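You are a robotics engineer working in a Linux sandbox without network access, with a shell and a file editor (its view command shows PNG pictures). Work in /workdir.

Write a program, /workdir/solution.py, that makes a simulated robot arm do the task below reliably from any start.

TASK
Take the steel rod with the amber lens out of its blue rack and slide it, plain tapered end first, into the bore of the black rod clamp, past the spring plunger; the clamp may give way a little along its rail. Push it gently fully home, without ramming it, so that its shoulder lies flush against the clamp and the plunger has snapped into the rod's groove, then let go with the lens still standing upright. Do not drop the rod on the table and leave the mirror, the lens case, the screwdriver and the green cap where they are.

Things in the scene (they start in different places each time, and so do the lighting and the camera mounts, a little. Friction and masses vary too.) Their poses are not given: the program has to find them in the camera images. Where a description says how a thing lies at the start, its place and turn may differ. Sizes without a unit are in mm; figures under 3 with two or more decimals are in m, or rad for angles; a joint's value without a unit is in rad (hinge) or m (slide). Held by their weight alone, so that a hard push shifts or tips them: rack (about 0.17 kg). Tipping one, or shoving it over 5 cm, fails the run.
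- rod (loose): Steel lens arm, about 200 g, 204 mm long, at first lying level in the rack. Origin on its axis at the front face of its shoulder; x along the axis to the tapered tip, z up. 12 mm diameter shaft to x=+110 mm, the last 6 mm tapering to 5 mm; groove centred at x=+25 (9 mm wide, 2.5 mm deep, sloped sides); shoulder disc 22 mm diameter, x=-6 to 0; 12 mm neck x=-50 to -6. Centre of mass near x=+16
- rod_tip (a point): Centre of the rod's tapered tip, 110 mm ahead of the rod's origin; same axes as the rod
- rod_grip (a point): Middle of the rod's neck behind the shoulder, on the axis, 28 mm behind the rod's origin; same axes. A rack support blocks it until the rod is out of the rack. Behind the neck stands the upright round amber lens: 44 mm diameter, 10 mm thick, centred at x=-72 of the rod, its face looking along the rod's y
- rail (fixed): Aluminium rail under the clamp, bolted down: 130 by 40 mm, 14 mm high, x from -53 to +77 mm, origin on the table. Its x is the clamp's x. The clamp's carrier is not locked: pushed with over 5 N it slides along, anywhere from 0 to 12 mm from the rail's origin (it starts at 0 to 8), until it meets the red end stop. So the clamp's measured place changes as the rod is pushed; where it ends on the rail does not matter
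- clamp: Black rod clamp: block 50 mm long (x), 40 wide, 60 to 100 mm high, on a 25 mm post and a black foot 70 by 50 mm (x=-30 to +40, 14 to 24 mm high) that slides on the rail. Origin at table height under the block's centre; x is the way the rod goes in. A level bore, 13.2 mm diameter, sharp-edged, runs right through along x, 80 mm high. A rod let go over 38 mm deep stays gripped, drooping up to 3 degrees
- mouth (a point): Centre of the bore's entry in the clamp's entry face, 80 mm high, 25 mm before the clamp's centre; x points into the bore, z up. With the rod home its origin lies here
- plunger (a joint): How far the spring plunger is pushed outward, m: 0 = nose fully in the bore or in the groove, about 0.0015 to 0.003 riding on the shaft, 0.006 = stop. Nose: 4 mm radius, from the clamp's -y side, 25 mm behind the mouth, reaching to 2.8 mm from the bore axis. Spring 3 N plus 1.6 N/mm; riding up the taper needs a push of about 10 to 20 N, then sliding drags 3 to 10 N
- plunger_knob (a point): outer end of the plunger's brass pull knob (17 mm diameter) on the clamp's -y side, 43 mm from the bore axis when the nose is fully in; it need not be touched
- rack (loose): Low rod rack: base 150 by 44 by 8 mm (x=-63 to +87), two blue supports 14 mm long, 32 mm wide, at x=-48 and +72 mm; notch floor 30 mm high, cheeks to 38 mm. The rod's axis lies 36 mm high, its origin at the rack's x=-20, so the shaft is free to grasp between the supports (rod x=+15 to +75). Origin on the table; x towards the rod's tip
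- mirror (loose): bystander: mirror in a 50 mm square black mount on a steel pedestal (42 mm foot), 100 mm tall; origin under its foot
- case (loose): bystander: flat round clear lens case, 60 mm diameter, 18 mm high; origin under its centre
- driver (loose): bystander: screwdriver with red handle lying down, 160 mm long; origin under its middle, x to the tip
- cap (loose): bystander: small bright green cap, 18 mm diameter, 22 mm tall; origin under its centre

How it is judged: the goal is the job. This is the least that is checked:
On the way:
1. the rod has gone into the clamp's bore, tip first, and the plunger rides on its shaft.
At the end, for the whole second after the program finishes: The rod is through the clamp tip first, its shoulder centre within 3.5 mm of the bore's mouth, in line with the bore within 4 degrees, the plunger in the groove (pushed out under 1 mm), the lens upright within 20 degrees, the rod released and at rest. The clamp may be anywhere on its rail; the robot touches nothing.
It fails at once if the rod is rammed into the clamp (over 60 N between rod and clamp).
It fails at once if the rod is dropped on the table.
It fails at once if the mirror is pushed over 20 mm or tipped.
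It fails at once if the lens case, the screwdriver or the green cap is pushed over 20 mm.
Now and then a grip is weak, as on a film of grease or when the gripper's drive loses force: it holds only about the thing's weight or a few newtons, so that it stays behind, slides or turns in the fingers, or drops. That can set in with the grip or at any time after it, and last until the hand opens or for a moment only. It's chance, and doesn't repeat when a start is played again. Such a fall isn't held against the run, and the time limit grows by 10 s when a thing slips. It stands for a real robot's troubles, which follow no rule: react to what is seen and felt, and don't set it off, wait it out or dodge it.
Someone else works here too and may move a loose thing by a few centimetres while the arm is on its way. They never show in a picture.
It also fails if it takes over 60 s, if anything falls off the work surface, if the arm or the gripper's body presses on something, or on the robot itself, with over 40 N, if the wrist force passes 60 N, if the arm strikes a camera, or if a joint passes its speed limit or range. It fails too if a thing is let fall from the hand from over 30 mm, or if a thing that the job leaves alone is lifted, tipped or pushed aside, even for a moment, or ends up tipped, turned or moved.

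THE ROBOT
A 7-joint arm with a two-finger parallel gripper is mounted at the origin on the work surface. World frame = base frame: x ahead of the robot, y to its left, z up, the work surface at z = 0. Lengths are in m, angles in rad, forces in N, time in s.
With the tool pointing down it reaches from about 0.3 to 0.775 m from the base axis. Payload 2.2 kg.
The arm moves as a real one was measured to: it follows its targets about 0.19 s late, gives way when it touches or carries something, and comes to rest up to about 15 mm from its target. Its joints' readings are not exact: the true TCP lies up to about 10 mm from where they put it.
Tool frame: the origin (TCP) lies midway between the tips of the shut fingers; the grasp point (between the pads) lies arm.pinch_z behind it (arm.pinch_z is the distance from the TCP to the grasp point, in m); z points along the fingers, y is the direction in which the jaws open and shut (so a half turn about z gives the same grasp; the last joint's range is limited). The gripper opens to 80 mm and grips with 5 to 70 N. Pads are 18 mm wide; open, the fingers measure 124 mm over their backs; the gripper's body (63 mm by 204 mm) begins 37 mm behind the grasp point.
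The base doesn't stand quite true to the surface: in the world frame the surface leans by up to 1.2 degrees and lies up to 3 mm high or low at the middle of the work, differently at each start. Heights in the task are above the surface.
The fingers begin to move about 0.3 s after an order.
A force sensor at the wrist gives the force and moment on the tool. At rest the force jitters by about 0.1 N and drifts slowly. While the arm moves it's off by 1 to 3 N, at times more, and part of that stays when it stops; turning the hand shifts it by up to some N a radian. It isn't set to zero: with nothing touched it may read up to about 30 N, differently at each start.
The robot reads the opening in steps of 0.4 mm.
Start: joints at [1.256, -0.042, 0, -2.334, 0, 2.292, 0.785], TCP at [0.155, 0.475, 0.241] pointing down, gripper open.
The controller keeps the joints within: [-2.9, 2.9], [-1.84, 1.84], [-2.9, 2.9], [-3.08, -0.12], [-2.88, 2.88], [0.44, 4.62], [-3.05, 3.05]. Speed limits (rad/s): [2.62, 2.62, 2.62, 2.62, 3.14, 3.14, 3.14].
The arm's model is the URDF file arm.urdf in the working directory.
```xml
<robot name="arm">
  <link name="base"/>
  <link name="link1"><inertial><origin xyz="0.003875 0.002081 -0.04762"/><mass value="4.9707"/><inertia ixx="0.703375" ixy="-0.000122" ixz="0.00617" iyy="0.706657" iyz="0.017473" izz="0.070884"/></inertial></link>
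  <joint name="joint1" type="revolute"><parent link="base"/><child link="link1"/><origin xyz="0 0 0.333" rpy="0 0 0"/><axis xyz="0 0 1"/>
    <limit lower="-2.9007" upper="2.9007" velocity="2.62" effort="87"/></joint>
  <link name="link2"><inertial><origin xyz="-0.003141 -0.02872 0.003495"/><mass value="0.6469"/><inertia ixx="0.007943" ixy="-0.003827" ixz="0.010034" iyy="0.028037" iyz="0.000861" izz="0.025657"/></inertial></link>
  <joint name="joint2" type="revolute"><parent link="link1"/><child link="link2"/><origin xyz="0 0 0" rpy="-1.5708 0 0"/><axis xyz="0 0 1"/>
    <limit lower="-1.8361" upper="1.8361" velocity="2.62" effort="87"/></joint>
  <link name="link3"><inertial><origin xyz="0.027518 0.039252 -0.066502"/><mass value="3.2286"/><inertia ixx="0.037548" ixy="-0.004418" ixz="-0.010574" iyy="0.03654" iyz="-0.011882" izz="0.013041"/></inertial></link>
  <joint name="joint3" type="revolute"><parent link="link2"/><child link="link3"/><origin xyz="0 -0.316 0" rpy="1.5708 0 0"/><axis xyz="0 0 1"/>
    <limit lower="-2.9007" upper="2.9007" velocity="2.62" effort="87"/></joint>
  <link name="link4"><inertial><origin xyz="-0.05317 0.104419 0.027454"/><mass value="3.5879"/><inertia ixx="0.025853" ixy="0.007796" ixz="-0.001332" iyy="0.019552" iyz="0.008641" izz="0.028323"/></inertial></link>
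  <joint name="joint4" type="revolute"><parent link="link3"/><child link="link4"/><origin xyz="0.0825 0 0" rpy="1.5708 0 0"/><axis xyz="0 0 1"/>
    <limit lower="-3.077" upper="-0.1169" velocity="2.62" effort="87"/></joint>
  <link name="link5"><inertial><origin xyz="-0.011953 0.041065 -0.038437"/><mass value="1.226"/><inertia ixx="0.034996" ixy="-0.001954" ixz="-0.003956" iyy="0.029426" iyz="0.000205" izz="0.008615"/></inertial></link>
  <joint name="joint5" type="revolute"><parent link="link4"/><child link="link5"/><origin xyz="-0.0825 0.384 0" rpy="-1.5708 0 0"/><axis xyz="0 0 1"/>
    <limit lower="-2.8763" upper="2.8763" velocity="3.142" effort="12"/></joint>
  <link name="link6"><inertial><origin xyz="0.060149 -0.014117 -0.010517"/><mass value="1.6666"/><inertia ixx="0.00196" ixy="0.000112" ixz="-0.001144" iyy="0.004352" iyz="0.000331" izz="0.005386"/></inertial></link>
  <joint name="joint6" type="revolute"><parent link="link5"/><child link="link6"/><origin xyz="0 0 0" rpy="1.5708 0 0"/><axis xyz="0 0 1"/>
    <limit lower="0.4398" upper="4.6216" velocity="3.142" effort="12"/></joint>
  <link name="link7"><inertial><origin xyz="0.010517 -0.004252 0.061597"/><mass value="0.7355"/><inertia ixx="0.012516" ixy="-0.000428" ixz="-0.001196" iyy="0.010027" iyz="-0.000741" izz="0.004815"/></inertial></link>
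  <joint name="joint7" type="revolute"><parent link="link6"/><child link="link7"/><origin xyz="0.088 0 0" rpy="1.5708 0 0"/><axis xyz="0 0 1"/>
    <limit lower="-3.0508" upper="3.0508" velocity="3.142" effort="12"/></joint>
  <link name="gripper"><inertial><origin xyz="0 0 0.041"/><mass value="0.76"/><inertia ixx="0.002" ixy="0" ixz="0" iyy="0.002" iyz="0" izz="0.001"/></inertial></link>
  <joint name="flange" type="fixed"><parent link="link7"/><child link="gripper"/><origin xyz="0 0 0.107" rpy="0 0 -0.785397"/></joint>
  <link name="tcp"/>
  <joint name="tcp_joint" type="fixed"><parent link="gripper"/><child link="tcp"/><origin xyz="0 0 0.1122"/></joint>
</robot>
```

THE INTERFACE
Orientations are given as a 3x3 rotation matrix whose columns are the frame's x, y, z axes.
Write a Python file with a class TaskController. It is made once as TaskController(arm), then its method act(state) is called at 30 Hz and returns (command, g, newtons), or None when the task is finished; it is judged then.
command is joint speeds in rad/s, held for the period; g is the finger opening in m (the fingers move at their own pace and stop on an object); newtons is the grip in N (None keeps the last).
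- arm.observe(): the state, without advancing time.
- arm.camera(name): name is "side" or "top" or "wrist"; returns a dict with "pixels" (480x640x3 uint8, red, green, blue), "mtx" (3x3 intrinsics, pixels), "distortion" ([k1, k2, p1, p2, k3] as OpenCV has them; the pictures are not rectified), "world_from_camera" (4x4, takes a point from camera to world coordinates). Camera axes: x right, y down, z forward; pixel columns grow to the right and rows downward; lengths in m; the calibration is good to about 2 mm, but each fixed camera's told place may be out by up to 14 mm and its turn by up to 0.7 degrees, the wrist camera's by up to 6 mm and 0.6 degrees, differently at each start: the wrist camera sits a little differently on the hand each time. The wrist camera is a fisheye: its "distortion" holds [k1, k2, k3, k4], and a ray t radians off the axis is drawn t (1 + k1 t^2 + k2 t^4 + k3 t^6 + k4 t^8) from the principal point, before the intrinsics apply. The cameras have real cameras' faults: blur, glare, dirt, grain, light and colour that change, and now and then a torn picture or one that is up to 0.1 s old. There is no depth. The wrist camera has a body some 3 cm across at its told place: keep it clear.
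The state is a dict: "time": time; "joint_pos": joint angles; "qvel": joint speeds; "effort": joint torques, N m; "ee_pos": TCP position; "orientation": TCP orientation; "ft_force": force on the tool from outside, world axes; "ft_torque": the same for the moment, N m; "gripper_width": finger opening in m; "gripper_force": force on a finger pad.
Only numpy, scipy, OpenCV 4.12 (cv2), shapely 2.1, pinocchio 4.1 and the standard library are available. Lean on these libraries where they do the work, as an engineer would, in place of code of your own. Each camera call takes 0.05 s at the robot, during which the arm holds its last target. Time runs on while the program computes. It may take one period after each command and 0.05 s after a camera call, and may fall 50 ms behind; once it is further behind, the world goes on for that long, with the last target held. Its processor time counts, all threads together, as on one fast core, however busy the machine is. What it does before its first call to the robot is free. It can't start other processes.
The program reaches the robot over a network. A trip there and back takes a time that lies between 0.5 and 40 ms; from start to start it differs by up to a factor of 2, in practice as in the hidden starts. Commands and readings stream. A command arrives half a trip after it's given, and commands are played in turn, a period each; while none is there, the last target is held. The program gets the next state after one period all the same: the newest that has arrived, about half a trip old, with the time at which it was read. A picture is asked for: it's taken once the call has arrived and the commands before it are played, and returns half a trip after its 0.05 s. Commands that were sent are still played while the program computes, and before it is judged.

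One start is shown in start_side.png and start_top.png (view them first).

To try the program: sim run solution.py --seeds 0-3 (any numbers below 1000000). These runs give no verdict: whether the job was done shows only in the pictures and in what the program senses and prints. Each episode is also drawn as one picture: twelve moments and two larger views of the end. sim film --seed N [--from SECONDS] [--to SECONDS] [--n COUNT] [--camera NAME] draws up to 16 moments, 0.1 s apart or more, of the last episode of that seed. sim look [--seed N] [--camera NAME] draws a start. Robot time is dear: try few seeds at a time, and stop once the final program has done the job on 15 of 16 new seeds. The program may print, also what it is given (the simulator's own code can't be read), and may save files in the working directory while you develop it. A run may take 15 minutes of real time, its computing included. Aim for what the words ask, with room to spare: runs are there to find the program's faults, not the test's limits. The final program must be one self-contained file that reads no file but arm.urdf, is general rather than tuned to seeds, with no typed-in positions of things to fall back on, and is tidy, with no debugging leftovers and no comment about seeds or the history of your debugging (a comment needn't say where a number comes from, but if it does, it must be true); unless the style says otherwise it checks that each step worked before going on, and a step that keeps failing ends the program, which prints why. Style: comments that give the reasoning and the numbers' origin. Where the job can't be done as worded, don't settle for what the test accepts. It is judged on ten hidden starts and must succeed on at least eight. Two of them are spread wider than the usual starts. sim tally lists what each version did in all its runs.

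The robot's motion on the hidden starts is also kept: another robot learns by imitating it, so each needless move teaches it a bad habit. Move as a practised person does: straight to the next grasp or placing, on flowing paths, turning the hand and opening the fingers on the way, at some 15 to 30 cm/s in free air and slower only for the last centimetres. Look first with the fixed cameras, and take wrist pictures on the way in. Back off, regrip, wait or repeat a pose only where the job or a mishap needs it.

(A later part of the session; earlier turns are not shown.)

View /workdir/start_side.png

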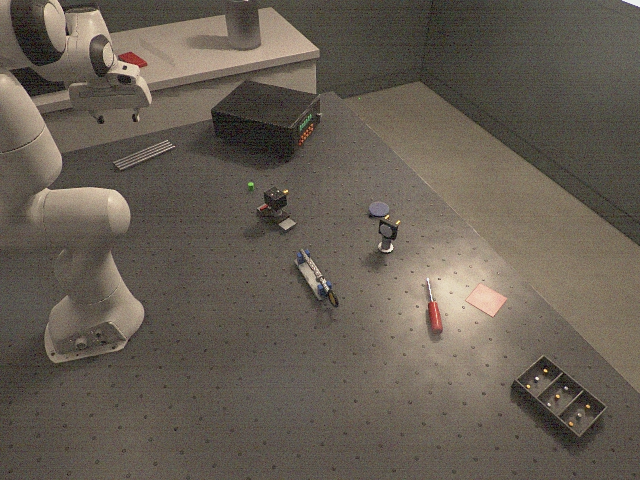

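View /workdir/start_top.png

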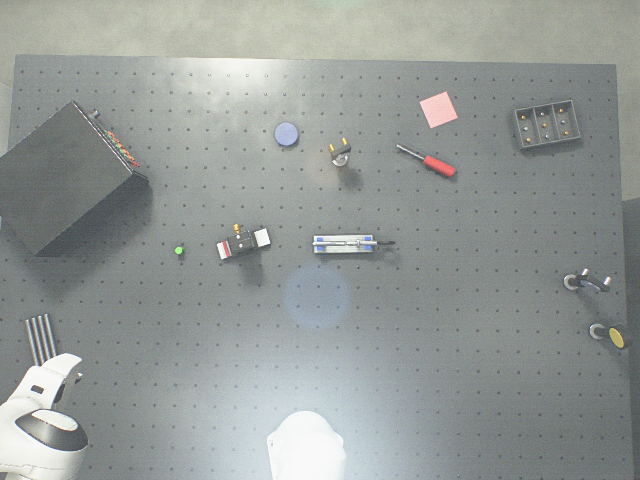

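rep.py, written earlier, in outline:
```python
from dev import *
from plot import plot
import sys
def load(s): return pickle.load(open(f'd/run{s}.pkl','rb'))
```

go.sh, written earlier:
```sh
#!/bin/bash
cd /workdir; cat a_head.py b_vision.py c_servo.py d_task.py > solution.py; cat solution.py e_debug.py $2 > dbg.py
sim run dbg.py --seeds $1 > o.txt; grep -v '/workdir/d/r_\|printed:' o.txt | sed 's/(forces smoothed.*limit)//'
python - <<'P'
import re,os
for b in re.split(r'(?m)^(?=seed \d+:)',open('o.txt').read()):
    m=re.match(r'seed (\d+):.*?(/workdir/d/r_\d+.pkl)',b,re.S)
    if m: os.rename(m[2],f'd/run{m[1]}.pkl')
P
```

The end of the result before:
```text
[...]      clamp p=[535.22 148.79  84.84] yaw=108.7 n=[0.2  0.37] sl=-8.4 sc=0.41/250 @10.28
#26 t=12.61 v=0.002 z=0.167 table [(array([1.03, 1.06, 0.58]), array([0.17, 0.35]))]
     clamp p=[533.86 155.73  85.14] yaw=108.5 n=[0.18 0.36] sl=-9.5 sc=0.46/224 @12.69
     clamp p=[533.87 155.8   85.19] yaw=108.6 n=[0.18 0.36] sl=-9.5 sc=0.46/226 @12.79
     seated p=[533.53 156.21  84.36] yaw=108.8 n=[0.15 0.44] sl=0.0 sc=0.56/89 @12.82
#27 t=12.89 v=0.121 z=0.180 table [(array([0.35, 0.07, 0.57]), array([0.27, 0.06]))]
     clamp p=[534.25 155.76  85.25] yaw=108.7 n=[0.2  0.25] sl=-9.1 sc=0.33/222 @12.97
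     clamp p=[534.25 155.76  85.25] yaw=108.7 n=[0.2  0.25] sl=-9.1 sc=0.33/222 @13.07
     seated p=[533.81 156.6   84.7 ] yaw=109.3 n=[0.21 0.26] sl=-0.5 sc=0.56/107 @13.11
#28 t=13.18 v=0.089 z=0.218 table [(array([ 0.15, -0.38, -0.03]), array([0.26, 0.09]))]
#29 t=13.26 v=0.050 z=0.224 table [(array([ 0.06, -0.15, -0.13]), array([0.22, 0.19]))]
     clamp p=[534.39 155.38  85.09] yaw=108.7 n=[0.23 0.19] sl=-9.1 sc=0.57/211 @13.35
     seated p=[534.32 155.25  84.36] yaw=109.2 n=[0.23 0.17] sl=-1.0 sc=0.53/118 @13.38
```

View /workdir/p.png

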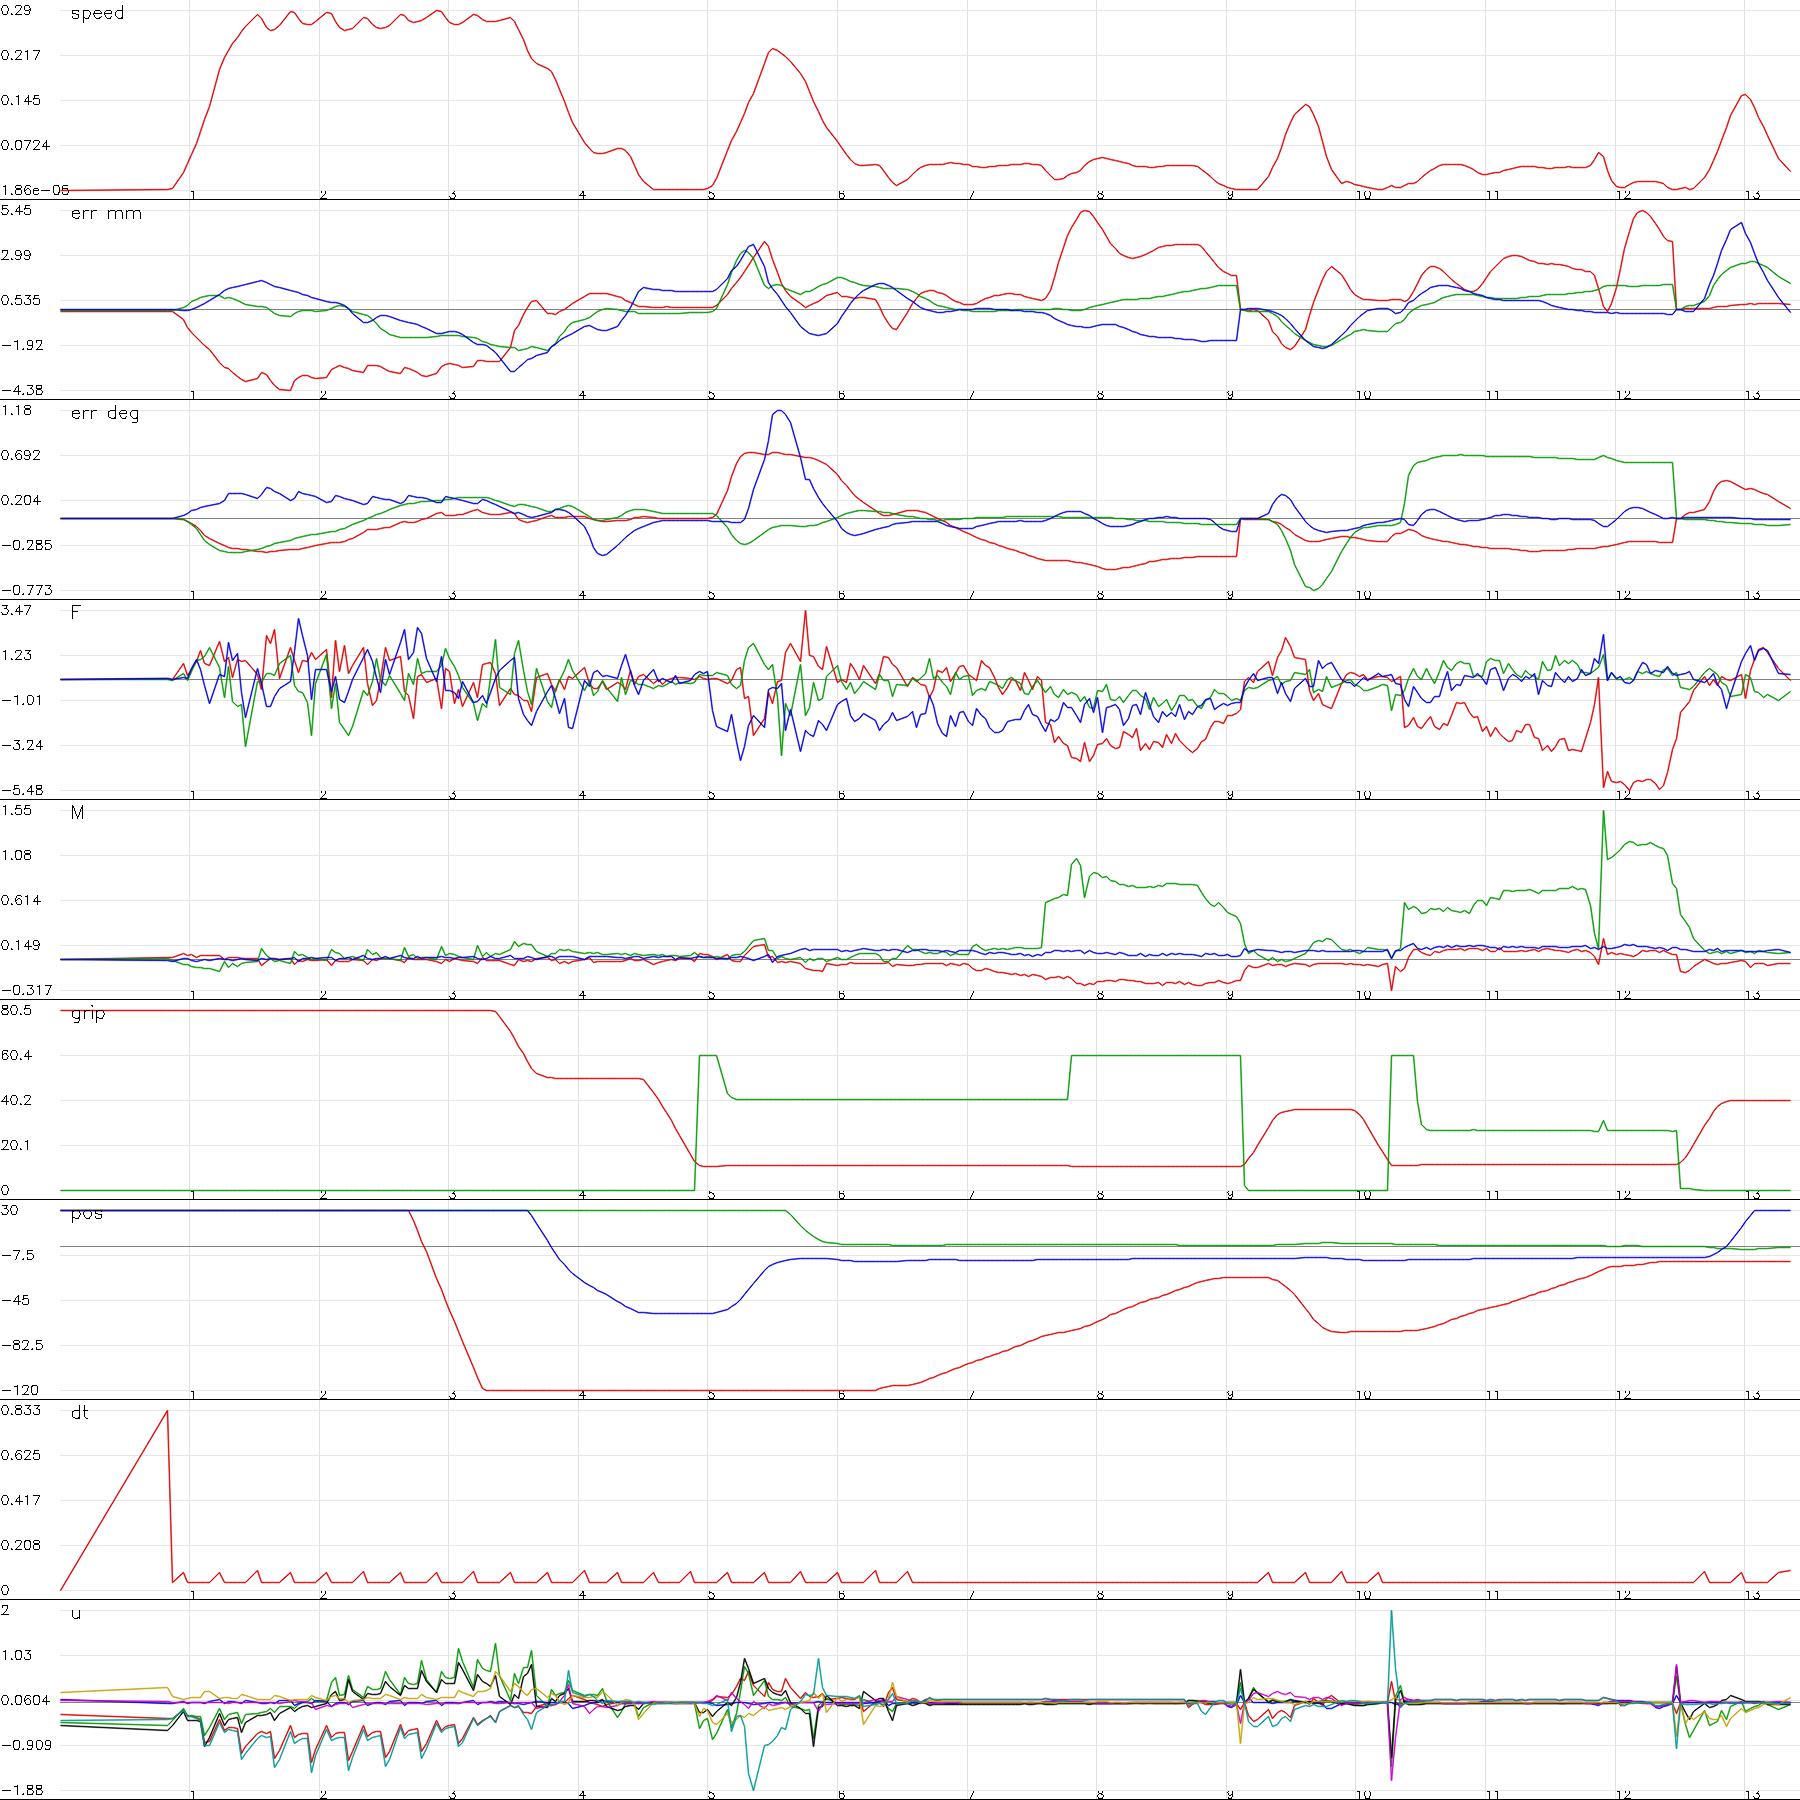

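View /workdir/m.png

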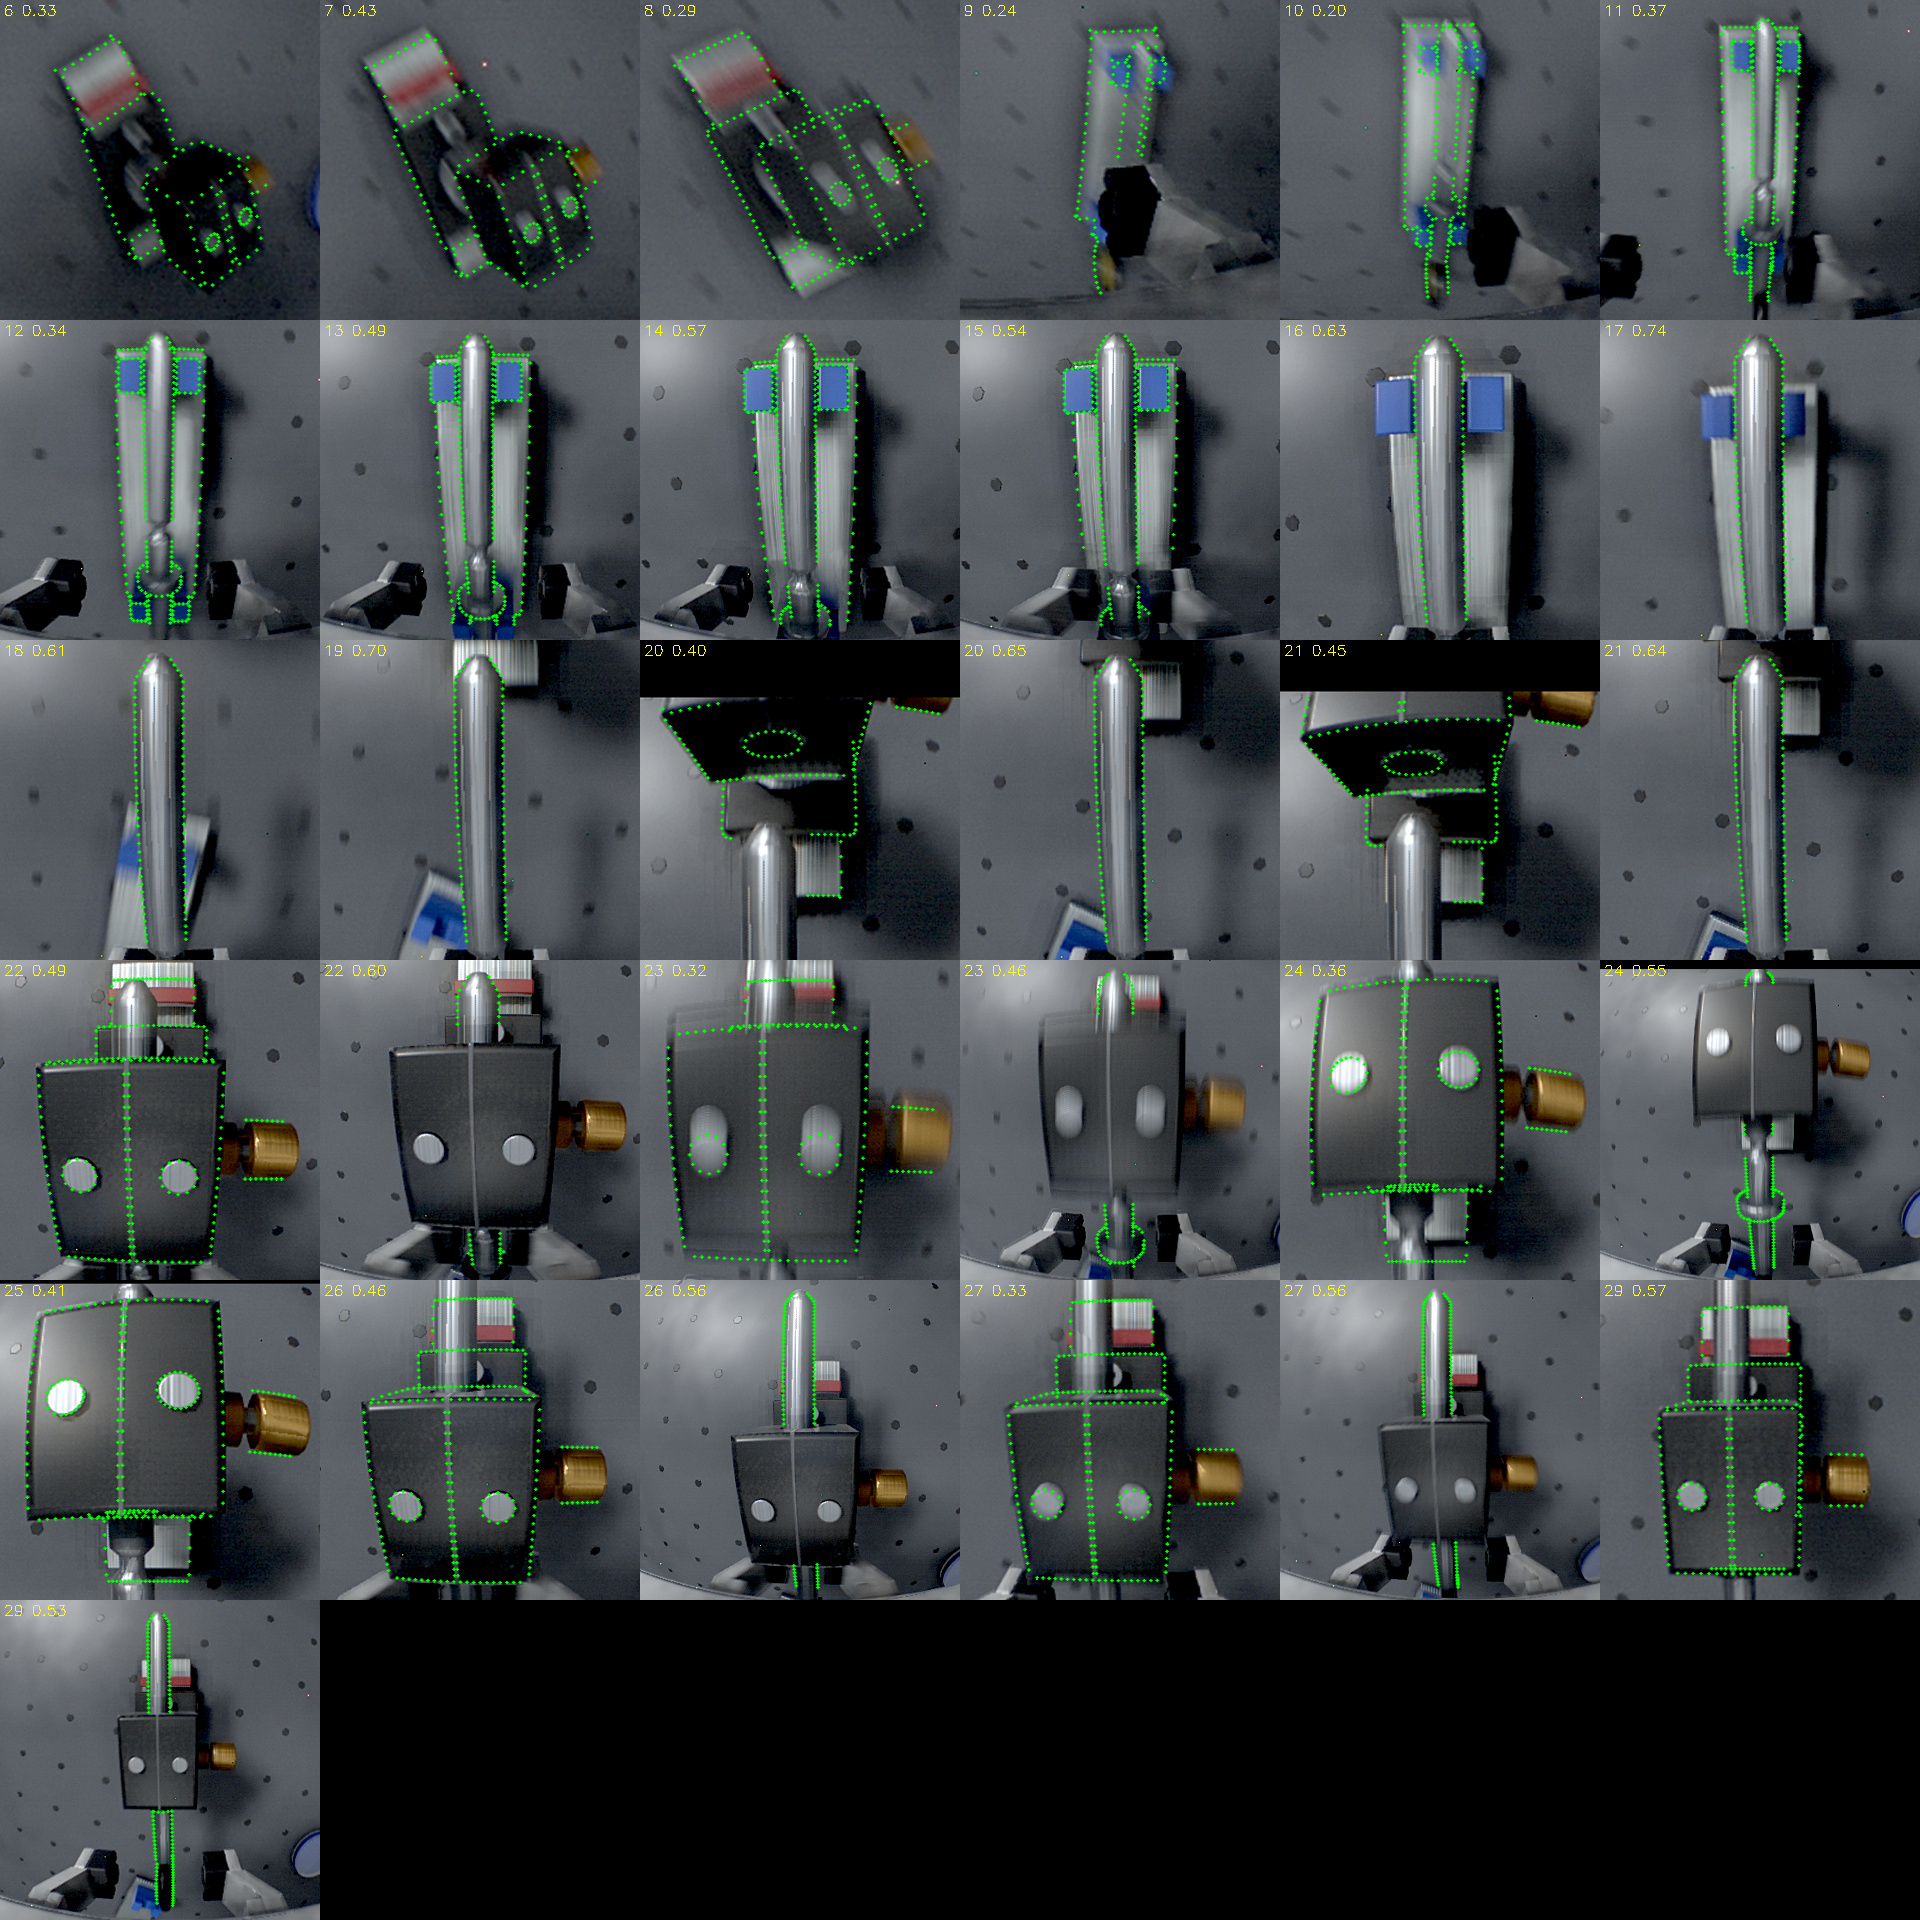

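```bash
cd /workdir; cat > summ.py <<'E'
from rep import *
rows=[];tt=np.arange(3,float(sys.argv[1]),.02)
for s in sys.argv[2:]:
    L=load(s);K=L['ticks'];g=lambda k:np.array([a[k] for a in K]);t=g('time');R=K[-1]['clamp'][:3,:3]
    Y_=np.c_[(g('ft_force')-g('ft_force')[np.argmax(g('gripper_force')>5)-3])@R,g('gripper_force')/6,g('gripper_width').clip(0,.014)*1e3]
    rows.append((s,np.array([np.interp(tt,t,y) for y in Y_.T]).T))
    ref=None;o=[]
    for sh in L['shots']:
        if sh['hand'][2] is None: ref=None;continue
        m=rod_marks(View(sh['shot'],sh['pose'],sh['hand']))
        if ref is None: ref=m
        else: a=mark_shifts(*ref,m[0]);o.append(f"{a[0,0]:.0f},{a[0,1]:.0f}({a[1,0]:.1f},{a[1,1]:.1f})")
    print(s,'notable',sum(x['table'] is None for x in L['tables']),'/',len(L['tables']),'late',(np.diff(t)[1:]>.11).sum(),' '.join(o))
plot(tt,rows)
E
./go.sh 3-8; python summ.py 17 1 2 3 4 5 6 7 8
```

View /workdir/p.png

```text
seed 3: ran (16.27 s, 0.11 s of it while the program computed)
  peaks : {'wrist_N': 20.73, 'joint_speed': 0.34}
    0.0:pick/travel 4.6:pick/close 5.1:insert/travel 8.2:insert/push 10.3:insert/let_go 10.7:seat/travel 11.4:seat/close 12.0:seat/push short of home by -0.00010222890799689577
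    13.8:seat/let_go 14.1:seat/travel 14.8:seat/look depth 0.10981033402629406
    15.0: 
seed 4: ran (3.29 s)
  peaks : {'wrist_N': 1.92, 'joint_speed': 0.41}
    0.0:pick/travel Traceback (most recent call last):
      File "/workdir/dbg.py", line 1192, in act
        try: r=super().act(st)
               ~~~~~~~~~~~^^^^
      File "/workdir/dbg.py", line 920, in act
        return next(self.job, None)
      File "/workdir/dbg.py", line 1164, in run
        yield from self.pick()
      File "/workdir/dbg.py", line 1088, in pick
        yield from self.travel(path, goal, creep=(0.025, 0.06), may_go=may_go)
      File "/workdir/dbg.py", line 1007, in travel
        yield from self.tick()
      File "/workdir/dbg.py", line 954, in tick
        next(self.analysis)
        ~~~~^^^^^^^^^^^^^^^
      File "/workdir/dbg.py", line 860, in see_way_to_rack
        yield from self.see_clamp(view, levelled)
      File "/workdir/dbg.py", line 836, in see_clamp
        fix = yield from self.measure(view, levelled, self.clamp, CLAMP_SPOTS, clamp_shape, 2.5, search)
              ^^^^^^^^^^^^^^^^^^^^^^^^^^^^^^^^^^^^^^^^^^^^^^^^^^^^^^^^^^^^^^^^^^^^^^^^^^^^^^^^^^^^^^^^^^
      File "/workdir/dbg.py", line 817, in measure
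        rough = yield from search(guess)
                ^^^^^^^^^^^^^^^^^^^^^^^^
      File "/workdir/dbg.py", line 831, in search
        fix = yield from find_spots(view, CLAMP_SPOTS, guess.pose, 0.05, 0)
              ^^^^^^^^^^^^^^^^^^^^^^^^^^^^^^^^^^^^^^^^^^^^^^^^^^^^^^^^^^^^^
      File "/workdir/dbg.py", line 393, in find_spots
        poses = np.r_[best, np.repeat(best, 20, 0) + scale * noise.normal(size=(400, 3)) * (2 * MM, 2 * MM, 2 * DEG)]
                            ~~~~~~~~~~~~~~~~~~~~~~~^~~~~~~~~~~~~~~~~~~~~~~~~~~~~~~~~~~~~~~~~~~~~~~~~~~~~~~~~~~~~~~~~
    ValueError: operands could not be broadcast together with shapes (320,3) (400,3) 
    
    2.0: 
seed 5: ran (15.86 s, 0.14 s of it while the program computed)
  peaks : {'wrist_N': 18.97, 'joint_speed': 0.28}
    0.0:pick/travel 4.2:pick/close 4.9:insert/travel 7.8:insert/push 10.0:insert/let_go 10.4:seat/travel 10.9:seat/close 11.5:seat/push short of home by -0.00049132649084907
    13.4:seat/let_go 13.7:seat/travel 14.4:seat/look depth 0.11008814450038508
    14.6: 
seed 6: ran (14.94 s, 0.07 s of it while the program computed)
  peaks : {'wrist_N': 21.86, 'joint_speed': 0.37}
    0.0:pick/travel 3.8:pick/close 4.4:insert/travel 7.0:insert/push 9.1:insert/let_go 9.5:seat/travel 10.0:seat/close 10.6:seat/push short of home by -0.0047206443368874446
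    12.4:seat/let_go 12.8:seat/travel 13.4:seat/look depth 0.10992754530065525
    13.6: 
seed 7: ran (7.18 s, 0.05 s of it while the program computed)
  peaks : {'wrist_N': 4.07, 'joint_speed': 0.3}
    0.0:pick/travel 4.8:pick/close 5.3:pick 5.5:insert/travel Giving up: lost the rod.
    5.8: 
seed 8: ran (16.75 s, 0.06 s of it while the program computed)
  peaks : {'wrist_N': 21.85, 'joint_speed': 0.3}
    0.0:pick/travel 4.4:pick/close 5.1:insert/travel 8.6:insert/push 10.8:insert/let_go 11.2:seat/travel 11.7:seat/close 12.3:seat/push short of home by -0.005934591818492846
    14.2:seat/let_go 14.6:seat/travel 15.2:seat/look depth 0.11027651024934725
    15.4: 
seed 3 drawn, picture: /workdir/pics/film_26_3.png
seed 4 drawn, picture: /workdir/pics/film_26_4.png
seed 5 drawn, picture: /workdir/pics/film_26_5.png
seed 6 drawn, picture: /workdir/pics/film_26_6.png
seed 7 drawn, picture: /workdir/pics/film_26_7.png
seed 8 drawn, picture: /workdir/pics/film_26_8.png
6 run
1 notable 1 / 30 late 0 -1,0(1.0,0.9) -2,0(0.9,0.9) -2,0(0.6,0.9) -4,0(0.7,0.9) -4,0(0.7,0.9)
2 notable 5 / 36 late 0 0,0(0.9,1.0) 0,0(0.9,1.0) 0,0(0.9,0.9) -1,0(0.7,0.8) 0,1(0.8,0.7) 0,0(0.7,0.8) 0,0(0.7,0.8) 0,0(0.7,0.8) 1,0(0.8,0.7)
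3 notable 11 / 39 late 1 0,0(1.0,0.9) 0,0(1.0,0.9) 0,0(1.0,1.0) 0,0(1.0,1.0) 0,0(0.9,0.9) 0,0(1.0,0.9) 0,0(0.9,0.9) -2,0(0.7,0.9) -2,0(0.7,0.9) -1,0(0.8,0.9)
4 notable 0 / 8 late 0 
5 notable 1 / 36 late 0 -1,-4(0.9,0.7) -1,-4(0.8,0.8) -2,-4(0.7,0.8) -2,-4(0.7,0.8) -3,-4(0.7,0.7) -2,-4(0.5,0.7) -4,-4(0.6,0.7) -3,-4(0.7,0.7) -3,-4(0.7,0.7)
6 notable 0 / 33 late 0 0,0(0.9,0.9) 0,0(0.9,0.9) 0,0(0.8,0.8) 1,0(0.8,0.7) 1,1(0.5,0.6) 1,1(0.6,0.7) 0,1(0.7,0.7) 0,1(0.7,0.7)
7 notable 8 / 22 late 0 13,24(0.8,0.4)
8 notable 3 / 40 late 0 0,0(0.9,1.0) 0,0(0.9,1.0) 0,0(0.9,0.9) 1,0(0.9,0.8) 1,0(0.8,0.8) 1,0(0.7,0.7) 3,0(0.4,0.7) 2,0(0.5,0.6) 0,0(0.8,0.7) 0,0(0.8,0.7) 1,0(0.8,0.7) 1,0(0.5,0.6)
```

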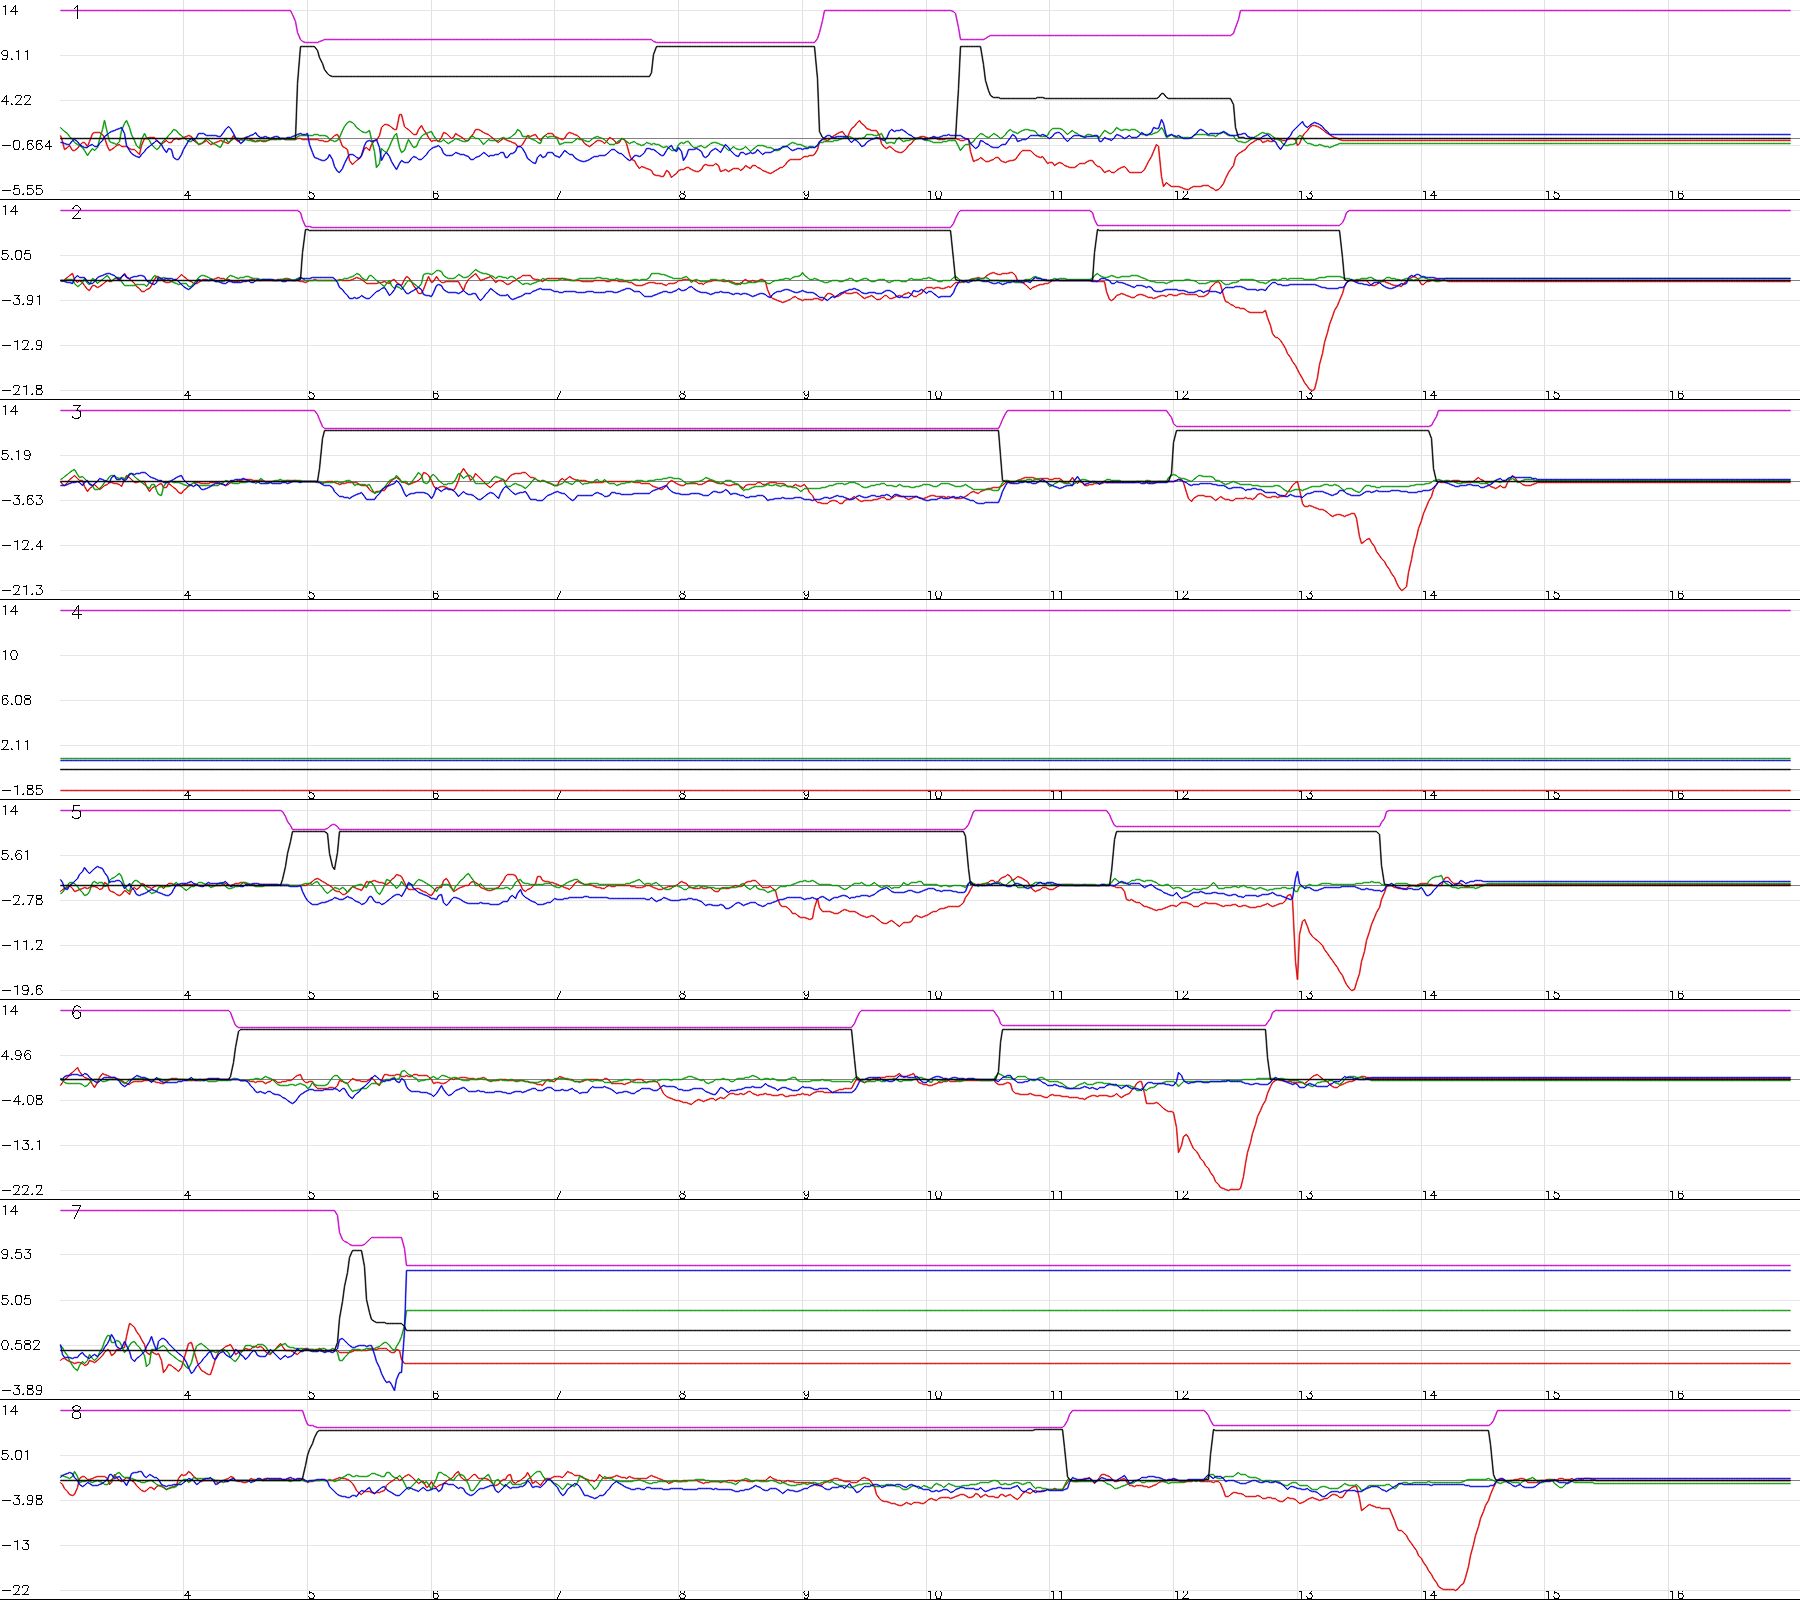

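```bash
cd /workdir; cat > t5.py <<'E'
from rep import *
o=[]
for s in sys.argv[1:]:
    L=load(s);r=[]
    for x in L['tables']:
        sh=L['shots'][x['i']];v=View(sh['shot'],sh['pose'],sh['hand']);T=finish(find_table(v,x['guess']));b=v.pose[:3,3]*(1,1,0)
        r.append('-' if T is None else f"{(apply(T@inverse(x['guess']),b)-b)[2]*1e3:.0f}")
        if T is None:
            im=cv2.resize(v.pixels[...,::-1],(384,288),interpolation=cv2.INTER_AREA);cv2.putText(im,f"{s} #{x['i']} v={sh['speed']:.2f}",(3,15),0,.5,(0,255,255));o.append(im)
    print(s,' '.join(r))
sheet(o[:30],5)
E
python t5.py 2 3 5 7 8; python rep.py 7 4.4 6 | cut -c1-120;python t5.py 2 3 5 7 8 >/dev/null; sim film --seed 7 --from 5.3 --to 6.8 --n 8 --camera wrist
```

View /workdir/m.png

```text
2 11 -0 -0 -4 - 2 -3 8 - - -4 - -4 2 1 0 0 -0 0 1 - 1 1 1 0 -0 0 0 0 -0 -0 0 0 0 -0 -0
3 1 -0 -0 - - - 0 -0 - - - - - 6 3 1 0 0 0 0 1 - - - 3 2 1 0 0 0 1 0 -1 -0 -0 0 0 0 -0
5 11 -0 -0 -0 -1 -0 -0 1 1 0 -0 1 -0 -0 -0 -0 0 0 0 0 - 3 0 1 -0 -0 -0 0 0 -0 -0 0 0 0 -0 -0
7 13 0 -0 -1 0 - -0 - - - - - - - 2 2 1 0 0 -0 0 0
8 8 -0 -0 -1 -1 -0 -1 - -12 - 3 9 -1 2 -1 -0 -0 0 -0 0 0 - 3 2 2 2 1 -1 -0 -0 -0 0 1 -0 -0 0 0 0 0 -0
#16 t=4.42 v=0.074 z=0.141 table [(array([-3.94, -4.04,  0.83]), array([-0.97,  0.4 ]))]
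     rack p=[ 499.25 -386.32   37.15] yaw=79.7 n=[-1.01 -0.04] sl=0.0 sc=0.54/267 @4.50
#17 t=4.70 v=0.057 z=0.124 table [(array([-1.13, -0.7 ,  0.09]), array([-0.98,  0.36]))]
     rack p=[ 498.46 -386.71   37.55] yaw=79.7 n=[-1.    0.19] sl=0.1 sc=0.62/237 @4.78
#18 t=4.98 v=0.004 z=0.119 table [(array([-0.27, -0.14,  0.09]), array([-0.95,  0.25]))]
     rack p=[ 498.23 -386.56   37.75] yaw=79.8 n=[-0.97  0.24] sl=-0.0 sc=0.66/235 @5.07
#19 t=5.27 v=0.000 z=0.119 table [(array([-0.09,  0.03, -0.03]), array([-0.94,  0.25]))]
     rack p=[ 498.91 -386.68   37.83] yaw=80.0 n=[-0.95  0.24] sl=-0.8 sc=0.49/209 @5.35
     rack p=[ 498.92 -386.68   37.83] yaw=80.1 n=[-0.95  0.24] sl=-0.8 sc=0.48/209 @5.45
#20 t=5.55 v=0.003 z=0.119 table [(array([ 0.09, -0.07,  0.08]), array([-0.95,  0.26]))]
     held tip [91.97 -0.5  -9.93] [-0.01  0.41] 0.67/86
#21 t=5.83 v=0.148 z=0.137 table [(array([0.24, 0.08, 0.36]), array([-1.01, -0.06]))]
picture: /workdir/pics/part_0_7.png
```

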